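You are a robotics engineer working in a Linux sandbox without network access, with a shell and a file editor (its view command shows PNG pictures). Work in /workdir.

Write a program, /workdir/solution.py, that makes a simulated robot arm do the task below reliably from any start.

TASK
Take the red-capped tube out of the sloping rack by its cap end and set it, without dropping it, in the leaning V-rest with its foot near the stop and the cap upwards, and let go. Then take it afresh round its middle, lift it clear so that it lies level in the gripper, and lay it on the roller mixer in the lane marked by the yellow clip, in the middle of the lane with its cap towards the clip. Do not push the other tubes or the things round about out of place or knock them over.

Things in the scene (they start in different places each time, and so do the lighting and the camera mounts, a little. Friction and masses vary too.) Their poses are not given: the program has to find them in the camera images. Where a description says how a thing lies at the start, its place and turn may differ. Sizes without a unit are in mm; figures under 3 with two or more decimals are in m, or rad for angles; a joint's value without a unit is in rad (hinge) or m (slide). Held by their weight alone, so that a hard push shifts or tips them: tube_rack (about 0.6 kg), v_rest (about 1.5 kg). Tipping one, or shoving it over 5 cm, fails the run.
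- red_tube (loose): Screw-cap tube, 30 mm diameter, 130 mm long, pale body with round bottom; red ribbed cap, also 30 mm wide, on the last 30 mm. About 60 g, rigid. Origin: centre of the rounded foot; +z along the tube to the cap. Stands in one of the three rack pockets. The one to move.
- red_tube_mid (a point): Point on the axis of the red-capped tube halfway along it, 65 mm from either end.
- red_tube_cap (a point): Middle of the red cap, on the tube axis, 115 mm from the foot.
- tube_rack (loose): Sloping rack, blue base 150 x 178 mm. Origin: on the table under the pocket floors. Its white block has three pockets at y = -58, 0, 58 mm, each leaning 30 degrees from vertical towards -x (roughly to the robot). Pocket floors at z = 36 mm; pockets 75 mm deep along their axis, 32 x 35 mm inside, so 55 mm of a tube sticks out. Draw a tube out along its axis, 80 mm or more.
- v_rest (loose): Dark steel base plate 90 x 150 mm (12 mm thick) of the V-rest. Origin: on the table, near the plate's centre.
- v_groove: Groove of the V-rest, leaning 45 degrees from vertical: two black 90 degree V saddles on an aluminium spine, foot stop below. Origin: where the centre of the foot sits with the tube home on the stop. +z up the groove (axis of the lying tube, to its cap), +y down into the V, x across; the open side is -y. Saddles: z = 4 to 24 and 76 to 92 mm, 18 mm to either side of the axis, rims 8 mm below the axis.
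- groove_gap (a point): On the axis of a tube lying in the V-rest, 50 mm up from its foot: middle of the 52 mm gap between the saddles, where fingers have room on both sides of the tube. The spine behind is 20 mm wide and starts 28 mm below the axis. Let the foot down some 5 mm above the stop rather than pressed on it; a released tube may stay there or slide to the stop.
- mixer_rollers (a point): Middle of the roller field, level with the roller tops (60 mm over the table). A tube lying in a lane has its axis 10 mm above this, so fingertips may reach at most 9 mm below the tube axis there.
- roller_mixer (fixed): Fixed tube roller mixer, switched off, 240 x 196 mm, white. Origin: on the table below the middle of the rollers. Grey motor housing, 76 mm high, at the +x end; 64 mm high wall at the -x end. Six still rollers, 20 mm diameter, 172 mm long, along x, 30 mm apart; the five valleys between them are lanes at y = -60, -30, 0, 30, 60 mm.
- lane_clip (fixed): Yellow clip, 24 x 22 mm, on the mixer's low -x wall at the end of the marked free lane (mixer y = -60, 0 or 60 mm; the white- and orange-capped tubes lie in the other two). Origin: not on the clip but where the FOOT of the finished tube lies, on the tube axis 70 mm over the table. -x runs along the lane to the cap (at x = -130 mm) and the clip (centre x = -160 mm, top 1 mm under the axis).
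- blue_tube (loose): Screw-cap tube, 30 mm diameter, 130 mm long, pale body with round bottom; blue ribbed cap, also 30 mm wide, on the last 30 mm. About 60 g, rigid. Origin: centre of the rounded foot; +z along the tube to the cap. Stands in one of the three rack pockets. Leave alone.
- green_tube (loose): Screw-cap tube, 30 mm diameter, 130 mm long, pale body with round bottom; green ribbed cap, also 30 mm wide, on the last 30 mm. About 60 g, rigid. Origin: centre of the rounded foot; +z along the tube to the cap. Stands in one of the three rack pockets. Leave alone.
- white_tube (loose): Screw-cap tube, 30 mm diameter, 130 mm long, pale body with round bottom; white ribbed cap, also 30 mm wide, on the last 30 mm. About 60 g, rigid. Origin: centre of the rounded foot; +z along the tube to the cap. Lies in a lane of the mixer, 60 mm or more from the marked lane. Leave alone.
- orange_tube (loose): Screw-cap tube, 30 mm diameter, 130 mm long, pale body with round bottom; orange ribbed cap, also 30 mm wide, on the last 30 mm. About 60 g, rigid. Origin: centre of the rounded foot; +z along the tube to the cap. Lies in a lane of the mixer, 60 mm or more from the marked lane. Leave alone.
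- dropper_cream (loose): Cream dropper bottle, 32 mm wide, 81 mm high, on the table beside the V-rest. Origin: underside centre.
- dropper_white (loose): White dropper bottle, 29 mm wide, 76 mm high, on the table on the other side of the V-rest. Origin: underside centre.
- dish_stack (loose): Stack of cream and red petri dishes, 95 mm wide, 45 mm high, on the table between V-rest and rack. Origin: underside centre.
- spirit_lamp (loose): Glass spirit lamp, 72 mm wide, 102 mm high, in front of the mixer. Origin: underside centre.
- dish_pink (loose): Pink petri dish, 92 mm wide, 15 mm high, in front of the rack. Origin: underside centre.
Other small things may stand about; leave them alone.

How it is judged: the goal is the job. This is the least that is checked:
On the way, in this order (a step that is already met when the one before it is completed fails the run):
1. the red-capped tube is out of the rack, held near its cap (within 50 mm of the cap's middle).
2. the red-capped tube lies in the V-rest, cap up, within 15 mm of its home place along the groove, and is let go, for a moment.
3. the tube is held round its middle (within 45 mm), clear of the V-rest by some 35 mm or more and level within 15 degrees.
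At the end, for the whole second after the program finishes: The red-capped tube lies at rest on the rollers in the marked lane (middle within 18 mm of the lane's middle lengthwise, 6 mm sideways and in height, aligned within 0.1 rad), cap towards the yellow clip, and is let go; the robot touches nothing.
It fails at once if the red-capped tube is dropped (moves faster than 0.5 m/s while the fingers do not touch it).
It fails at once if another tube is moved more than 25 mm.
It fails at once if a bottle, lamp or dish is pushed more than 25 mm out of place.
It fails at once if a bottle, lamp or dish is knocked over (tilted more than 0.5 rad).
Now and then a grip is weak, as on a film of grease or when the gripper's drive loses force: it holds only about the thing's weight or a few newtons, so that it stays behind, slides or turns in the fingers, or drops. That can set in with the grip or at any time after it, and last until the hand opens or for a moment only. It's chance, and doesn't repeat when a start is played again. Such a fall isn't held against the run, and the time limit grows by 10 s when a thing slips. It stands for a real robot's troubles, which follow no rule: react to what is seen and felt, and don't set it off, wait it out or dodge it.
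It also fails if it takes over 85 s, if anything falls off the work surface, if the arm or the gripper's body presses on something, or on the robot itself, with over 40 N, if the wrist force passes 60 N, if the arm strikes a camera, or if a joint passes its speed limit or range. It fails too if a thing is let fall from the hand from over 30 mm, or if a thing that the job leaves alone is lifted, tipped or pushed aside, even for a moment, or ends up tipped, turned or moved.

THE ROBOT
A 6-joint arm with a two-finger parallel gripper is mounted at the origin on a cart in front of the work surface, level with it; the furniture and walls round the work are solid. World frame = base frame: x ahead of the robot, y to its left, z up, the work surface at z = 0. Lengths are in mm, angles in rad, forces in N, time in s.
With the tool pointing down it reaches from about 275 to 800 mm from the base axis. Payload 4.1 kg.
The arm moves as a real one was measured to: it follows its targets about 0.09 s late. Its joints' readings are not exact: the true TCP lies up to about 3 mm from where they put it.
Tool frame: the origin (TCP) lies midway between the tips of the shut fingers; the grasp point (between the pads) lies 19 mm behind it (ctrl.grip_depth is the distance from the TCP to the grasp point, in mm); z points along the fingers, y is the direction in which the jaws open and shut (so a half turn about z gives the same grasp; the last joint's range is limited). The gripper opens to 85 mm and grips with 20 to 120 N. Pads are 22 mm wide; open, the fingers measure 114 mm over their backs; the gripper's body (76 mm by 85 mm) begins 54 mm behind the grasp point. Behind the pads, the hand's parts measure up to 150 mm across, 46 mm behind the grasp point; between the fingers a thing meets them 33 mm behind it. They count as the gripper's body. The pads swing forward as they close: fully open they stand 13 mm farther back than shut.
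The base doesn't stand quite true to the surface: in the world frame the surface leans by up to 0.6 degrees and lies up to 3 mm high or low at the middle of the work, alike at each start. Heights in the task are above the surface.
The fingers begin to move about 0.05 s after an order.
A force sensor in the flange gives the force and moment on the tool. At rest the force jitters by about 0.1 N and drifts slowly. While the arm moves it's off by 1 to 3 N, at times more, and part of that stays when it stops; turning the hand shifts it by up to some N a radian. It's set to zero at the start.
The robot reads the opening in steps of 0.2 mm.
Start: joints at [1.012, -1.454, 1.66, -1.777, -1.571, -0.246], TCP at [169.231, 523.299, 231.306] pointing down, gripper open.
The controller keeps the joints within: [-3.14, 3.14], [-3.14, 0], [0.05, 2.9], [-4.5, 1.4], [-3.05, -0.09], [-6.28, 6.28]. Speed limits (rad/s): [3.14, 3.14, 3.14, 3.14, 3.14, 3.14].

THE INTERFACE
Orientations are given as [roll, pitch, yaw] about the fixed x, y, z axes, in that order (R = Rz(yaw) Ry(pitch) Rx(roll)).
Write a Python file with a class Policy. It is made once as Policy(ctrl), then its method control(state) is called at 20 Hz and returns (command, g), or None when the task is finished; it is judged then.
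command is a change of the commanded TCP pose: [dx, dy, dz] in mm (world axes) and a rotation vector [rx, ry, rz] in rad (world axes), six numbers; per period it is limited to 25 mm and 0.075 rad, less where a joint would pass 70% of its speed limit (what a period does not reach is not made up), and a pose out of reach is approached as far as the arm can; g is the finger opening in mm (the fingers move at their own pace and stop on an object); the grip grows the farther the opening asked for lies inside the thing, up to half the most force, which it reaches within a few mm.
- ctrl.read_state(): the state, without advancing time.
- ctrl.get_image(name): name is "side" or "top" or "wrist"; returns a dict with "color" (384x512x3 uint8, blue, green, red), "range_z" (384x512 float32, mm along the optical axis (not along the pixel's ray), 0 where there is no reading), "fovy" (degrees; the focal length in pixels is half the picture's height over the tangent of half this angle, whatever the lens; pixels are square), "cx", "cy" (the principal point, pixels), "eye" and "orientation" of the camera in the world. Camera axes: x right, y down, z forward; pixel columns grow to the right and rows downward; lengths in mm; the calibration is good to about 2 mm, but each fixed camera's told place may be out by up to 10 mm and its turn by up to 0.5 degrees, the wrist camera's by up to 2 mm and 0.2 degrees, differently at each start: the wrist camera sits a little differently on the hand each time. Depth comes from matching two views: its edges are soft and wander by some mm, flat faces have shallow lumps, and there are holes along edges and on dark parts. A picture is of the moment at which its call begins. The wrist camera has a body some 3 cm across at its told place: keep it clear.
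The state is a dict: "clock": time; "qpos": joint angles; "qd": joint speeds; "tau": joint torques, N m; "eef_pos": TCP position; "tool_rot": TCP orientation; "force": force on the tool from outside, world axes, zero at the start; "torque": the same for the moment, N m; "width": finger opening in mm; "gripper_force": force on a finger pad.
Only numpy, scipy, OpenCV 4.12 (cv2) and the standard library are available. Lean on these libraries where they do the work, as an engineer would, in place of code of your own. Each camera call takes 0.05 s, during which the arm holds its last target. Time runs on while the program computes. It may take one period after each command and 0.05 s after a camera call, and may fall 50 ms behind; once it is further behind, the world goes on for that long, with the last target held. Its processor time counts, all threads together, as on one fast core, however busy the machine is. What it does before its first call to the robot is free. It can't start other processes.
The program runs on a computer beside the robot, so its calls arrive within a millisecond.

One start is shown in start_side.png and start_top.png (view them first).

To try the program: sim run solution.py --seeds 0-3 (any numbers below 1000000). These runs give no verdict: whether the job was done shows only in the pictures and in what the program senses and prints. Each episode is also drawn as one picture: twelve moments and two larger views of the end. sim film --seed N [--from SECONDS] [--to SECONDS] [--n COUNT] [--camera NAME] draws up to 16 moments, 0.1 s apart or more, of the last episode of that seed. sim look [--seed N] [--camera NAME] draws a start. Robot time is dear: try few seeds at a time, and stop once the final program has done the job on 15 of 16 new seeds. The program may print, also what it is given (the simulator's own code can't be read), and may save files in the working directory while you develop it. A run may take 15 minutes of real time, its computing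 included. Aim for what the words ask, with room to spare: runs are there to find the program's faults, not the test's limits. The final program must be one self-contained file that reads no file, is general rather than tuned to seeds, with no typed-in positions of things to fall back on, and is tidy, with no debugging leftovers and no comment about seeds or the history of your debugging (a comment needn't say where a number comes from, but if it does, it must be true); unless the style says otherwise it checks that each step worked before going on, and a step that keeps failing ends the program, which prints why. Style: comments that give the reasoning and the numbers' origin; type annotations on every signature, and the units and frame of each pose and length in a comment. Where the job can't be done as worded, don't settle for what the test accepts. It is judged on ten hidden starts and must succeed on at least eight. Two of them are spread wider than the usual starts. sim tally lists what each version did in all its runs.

View /workdir/start_side.png

View /workdir/start_top.png

```bash
cd /workdir; ls -la; sim --help; sim run --help; sim look --help; sim film --help; nproc; python3 -c "import numpy,scipy,cv2;print(numpy.__version__,scipy.__version__,cv2.__version__)"; python3 -c "import matplotlib"
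```

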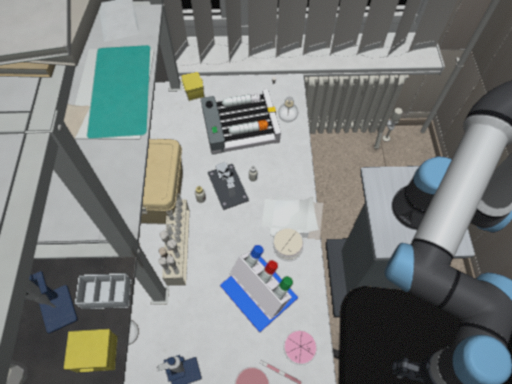

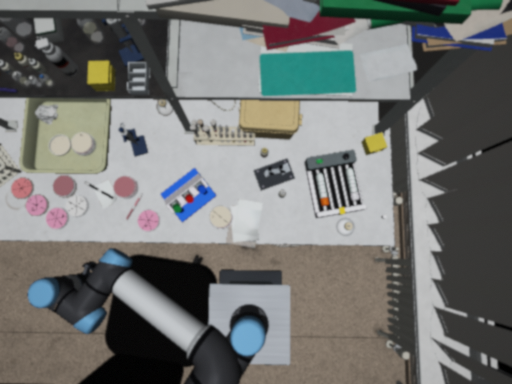

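```text
total 528
drwxr-xr-x  3 agent agent   4096 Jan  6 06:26 .
drwxr-xr-x 23 root  root    4096 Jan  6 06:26 ..
drwxr-xr-x  2 agent agent   4096 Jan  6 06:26 pics
-rw-r--r--  1 agent agent 282818 Jan  1  1970 start_side.png
-rw-r--r--  1 agent agent 239471 Jan  1  1970 start_top.png
usage: sim [-h] {run,look,film,tally} ...

positional arguments:
  {run,look,film,tally}

options:
  -h, --help            show this help message and exit
usage: sim run [-h] [--seeds SEEDS] [--film] program

positional arguments:
  program

options:
  -h, --help     show this help message and exit
  --seeds SEEDS
  --film
usage: sim look [-h] [--seed SEED] [--camera CAMERA]

options:
  -h, --help       show this help message and exit
  --seed SEED
  --camera CAMERA
usage: sim film [-h] [--seed SEED] [--from START] [--to STOP] [--n N]
                [--camera CAMERA]

options:
  -h, --help       show this help message and exit
  --seed SEED
  --from START
  --to STOP
  --n N
  --camera CAMERA
4
2.3.5 1.16.1 4.12.0
Traceback (most recent call last):
  File "<string>", line 1, in <module>
    import matplotlib
ModuleNotFoundError: No module named 'matplotlib'
```

```bash
cd /workdir; mkdir -p d; cat > probe.py <<'E'
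import numpy as np, pickle, time
class Policy:
    def __init__(s,ctrl):
        s.c=ctrl
    def control(s,st):
        print(st, s.c.grip_depth, [a for a in dir(s.c) if a[0]!='_'])
        d={n:s.c.get_image(n) for n in ('top','side','wrist')}
        for n in d: print(n,{k:v for k,v in d[n].items() if k not in('color','range_z')})
        d['st']=st
        pickle.dump(d,open('d/p_%d.pkl'%int(time.time()*1000),'wb'))
        return None
E
sim run probe.py --seeds 0-5; ls d pics; sim look --seed 1 --camera wrist
```

```text
seed 0: ran (1.45 s)
  peaks (forces smoothed over 0.04 s; joint_speed as a share of its limit): {'wrist_N': 0.02, 'joint_speed': 0.0}
  printed:
    {'clock': 0.0, 'qpos': array([ 1.011888, -1.453512,  1.660032, -1.777296, -1.5708  , -0.246132]), 'qd': array([ 0.00083964, -0.00028969, -0.00142461, -0.00115227, -0.00083559,
           -0.00062201]), 'tau': array([ 1.29971299e-01, -2.82312787e+01, -2.26169680e+01, -2.50464435e+00,
           -3.96972753e-03,  2.11944864e-03]), 'eef_pos': array([169.23023683, 523.28617416, 231.29665076]), 'tool_rot': array([-3.14159126e+00,  2.06091810e-05,  1.25802000e+00]), 'force': array([0., 0., 0.]), 'torque': array([-7.81701398e-05, -1.09987884e-03,  6.65328149e-04]), 'gripper_force': 0.0, 'width': 85.34} 18.700000000000003 ['MotionError', 'get_image', 'grip_depth', 'read_state']
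    top {'fovy': 53.746628611304835, 'cx': 250.63957456987933, 'cy': 192.64739529137933, 'eye': array([ 287.08672062,   10.18773965, 1520.78125306]), 'orientation': array([-2.97851527,  0.00493012, -1.57101814])}
    side {'fovy': 46.70208978764476, 'cx': 251.8243208364214, 'cy': 193.24987125473305, 'eye': array([ 509.06892189,  602.34797385, 1272.42622388]), 'orientation': array([-2.65909086,  0.00532273,  3.10846989])}
    wrist {'fovy': 55.063883815676036, 'cx': 254.42889023420315, 'cy': 191.64482684456803, 'eye': array([192.31198783, 590.56751341, 373.51654928]), 'orientation': array([ 2.85876355e+00,  4.32015466e-04, -3.13204455e-01])}
seed 1: ran (1.45 s)
  peaks (forces smoothed over 0.04 s; joint_speed as a share of its limit): {'wrist_N': 0.02, 'joint_speed': 0.0}
  printed:
    {'clock': 0.0, 'qpos': array([ 1.0119  , -1.453488,  1.660008, -1.777308, -1.5708  , -0.246096]), 'qd': array([-0.00030853,  0.00051969, -0.00117972, -0.00053034,  0.00235943,
            0.00082673]), 'tau': array([ 1.31101499e-01, -2.82381130e+01, -2.26143885e+01, -2.50387035e+00,
            1.78952201e-03,  4.88813044e-03]), 'eef_pos': array([169.23106844, 523.29957505, 231.29665703]), 'tool_rot': array([3.14159112e+00, 8.97078027e-06, 1.25799600e+00]), 'force': array([0., 0., 0.]), 'torque': array([0.01274822, 0.00849832, 0.00480367]), 'gripper_force': 0.0, 'width': 85.34} 18.700000000000003 ['MotionError', 'get_image', 'grip_depth', 'read_state']
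    top {'fovy': 53.746628611304835, 'cx': 250.63957456987933, 'cy': 192.64739529137933, 'eye': array([2.81947461e+02, 1.05834328e+00, 1.51303942e+03]), 'orientation': array([-3.00081752,  0.00617299, -1.58978564])}
    side {'fovy': 46.70208978764476, 'cx': 251.8243208364214, 'cy': 193.24987125473305, 'eye': array([ 526.66537715,  606.76578511, 1296.21186495]), 'orientation': array([-2.65978066,  0.00556874,  3.08058852])}
    wrist {'fovy': 55.063883815676036, 'cx': 254.42889023420315, 'cy': 191.64482684456803, 'eye': array([192.31129513, 590.56785453, 373.51757082]), 'orientation': array([ 2.85876355e+00,  4.32015466e-04, -3.13204455e-01])}
seed 2: ran (1.45 s)
  peaks (forces smoothed over 0.04 s; joint_speed as a share of its limit): {'wrist_N': 0.02, 'joint_speed': 0.0}
  printed:
    {'clock': 0.0, 'qpos': array([ 1.011924, -1.453488,  1.66002 , -1.777296, -1.570812, -0.246072]), 'qd': array([-0.00051559, -0.00051695,  0.00129396,  0.00013782,  0.00155491,
           -0.00184288]), 'tau': array([ 1.29990022e-01, -2.82427071e+01, -2.26171717e+01, -2.50474824e+00,
           -3.49681588e-03, -3.71952519e-03]), 'eef_pos': array([169.21730019, 523.2955157 , 231.28965316]), 'tool_rot': array([3.14158533e+00, 3.51709395e-05, 1.25799600e+00]), 'force': array([0., 0., 0.]), 'torque': array([-0.0001957 ,  0.00185204,  0.00139661]), 'gripper_force': 0.0, 'width': 85.34} 18.700000000000003 ['MotionError', 'get_image', 'grip_depth', 'read_state']
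    top {'fovy': 53.746628611304835, 'cx': 250.63957456987933, 'cy': 192.64739529137933, 'eye': array([ 271.58930035,   -8.60070992, 1546.27158252]), 'orientation': array([-2.9805734 ,  0.01516299, -1.60050358])}
    side {'fovy': 46.70208978764476, 'cx': 251.8243208364214, 'cy': 193.24987125473305, 'eye': array([ 532.86830113,  604.20529188, 1292.01470687]), 'orientation': array([-2.6820572 ,  0.01891024,  3.09664067])}
    wrist {'fovy': 55.063883815676036, 'cx': 254.42889023420315, 'cy': 191.64482684456803, 'eye': array([192.30940718, 590.56687762, 373.51850307]), 'orientation': array([ 2.85876355e+00,  4.32015466e-04, -3.13204455e-01])}
seed 3: ran (1.45 s)
  peaks (forces smoothed over 0.04 s; joint_speed as a share of its limit): {'wrist_N': 0.02, 'joint_speed': 0.0}
  printed:
    {'clock': 0.0, 'qpos': array([ 1.011912, -1.453488,  1.659996, -1.777296, -1.570776, -0.246096]), 'qd': array([-0.00078902,  0.00105659,  0.00041982,  0.00046833,  0.00022084,
           -0.00145297]), 'tau': array([ 1.25627908e-01, -2.82504256e+01, -2.26183458e+01, -2.49890110e+00,
           -1.03741747e-03, -7.12683831e-04]), 'eef_pos': array([169.21973704, 523.3059028 , 231.30126113]), 'tool_rot': array([-3.14157091e+00,  3.12391349e-06,  1.25800800e+00]), 'force': array([0., 0., 0.]), 'torque': array([-0.01003597,  0.00157191,  0.00765067]), 'gripper_force': 0.0, 'width': 85.34} 18.700000000000003 ['MotionError', 'get_image', 'grip_depth', 'read_state']
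    top {'fovy': 53.746628611304835, 'cx': 250.63957456987933, 'cy': 192.64739529137933, 'eye': array([ 286.39838218,   -8.73855887, 1540.40435293]), 'orientation': array([-2.99429063,  0.0084519 , -1.58300873])}
    side {'fovy': 46.70208978764476, 'cx': 251.8243208364214, 'cy': 193.24987125473305, 'eye': array([ 508.52431409,  603.55233568, 1289.30541285]), 'orientation': array([-2.678283  , -0.00638194, -3.12093498])}
    wrist {'fovy': 55.063883815676036, 'cx': 254.42889023420315, 'cy': 191.64482684456803, 'eye': array([192.31124387, 590.56745037, 373.517227  ]), 'orientation': array([ 2.85876355e+00,  4.32015466e-04, -3.13204455e-01])}
seed 4: ran (1.45 s)
  peaks (forces smoothed over 0.04 s; joint_speed as a share of its limit): {'wrist_N': 0.02, 'joint_speed': 0.0}
  printed:
    {'clock': 0.0, 'qpos': array([ 1.011912, -1.453488,  1.660008, -1.777284, -1.570788, -0.246096]), 'qd': array([-0.0001721 ,  0.00062017, -0.00023415, -0.00120237, -0.00021749,
           -0.00022705]), 'tau': array([ 1.29081101e-01, -2.82467509e+01, -2.26183692e+01, -2.50268144e+00,
           -8.15780513e-03, -2.81730095e-03]), 'eef_pos': array([169.21852796, 523.29778212, 231.29425717]), 'tool_rot': array([-3.14157670e+00,  2.93242485e-05,  1.25800800e+00]), 'force': array([0., 0., 0.]), 'torque': array([ 0.0017803 , -0.00332976,  0.01558163]), 'gripper_force': 0.0, 'width': 85.34} 18.700000000000003 ['MotionError', 'get_image', 'grip_depth', 'read_state']
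    top {'fovy': 53.746628611304835, 'cx': 250.63957456987933, 'cy': 192.64739529137933, 'eye': array([ 2.84673519e+02, -2.89765704e-01,  1.50781973e+03]), 'orientation': array([-2.97580231,  0.00537035, -1.60552548])}
    side {'fovy': 46.70208978764476, 'cx': 251.8243208364214, 'cy': 193.24987125473305, 'eye': array([ 516.44087549,  606.66188978, 1297.40250036]), 'orientation': array([-2.6555901 , -0.01202617, -3.11825254])}
    wrist {'fovy': 55.063883815676036, 'cx': 254.42889023420315, 'cy': 191.64482684456803, 'eye': array([192.31161899, 590.56825921, 373.51764432]), 'orientation': array([ 2.85876355e+00,  4.32015466e-04, -3.13204455e-01])}
seed 5: ran (1.45 s)
  peaks (forces smoothed over 0.04 s; joint_speed as a share of its limit): {'wrist_N': 0.02, 'joint_speed': 0.0}
  printed:
    {'clock': 0.0, 'qpos': array([ 1.011912, -1.453512,  1.660008, -1.77732 , -1.570788, -0.24612 ]), 'qd': array([ 0.00046054,  0.00197931, -0.00057135, -0.00194317,  0.00106057,
           -0.00064811]), 'tau': array([ 1.29596624e-01, -2.82563031e+01, -2.26235894e+01, -2.50027927e+00,
           -9.55662883e-03,  2.46114358e-03]), 'eef_pos': array([169.2228776 , 523.30473714, 231.31065892]), 'tool_rot': array([-3.14159132e+00, -2.88680376e-05,  1.25803200e+00]), 'force': array([0., 0., 0.]), 'torque': array([-0.01499562, -0.00527413, -0.00127934]), 'gripper_force': 0.0, 'width': 85.34} 18.700000000000003 ['MotionError', 'get_image', 'grip_depth', 'read_state']
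    top {'fovy': 53.746628611304835, 'cx': 250.63957456987933, 'cy': 192.64739529137933, 'eye': array([ 259.18488053,   -1.66532682, 1540.28149272]), 'orientation': array([-2.96931492,  0.0061524 , -1.59358949])}
    side {'fovy': 46.70208978764476, 'cx': 251.8243208364214, 'cy': 193.24987125473305, 'eye': array([ 536.47849194,  597.09325329, 1283.28211001]), 'orientation': array([-2.68715932,  0.01339151,  3.05369406])}
    wrist {'fovy': 55.063883815676036, 'cx': 254.42889023420315, 'cy': 191.64482684456803, 'eye': array([192.30982479, 590.56665204, 373.51786426]), 'orientation': array([ 2.85876355e+00,  4.32015466e-04, -3.13204455e-01])}
6 run
d:
p_1799216832106.pkl
p_1799216832141.pkl
p_1799216832178.pkl
p_1799216832317.pkl
p_1799216835972.pkl
p_1799216835975.pkl

pics:
picture: /workdir/pics/look_1.png
```

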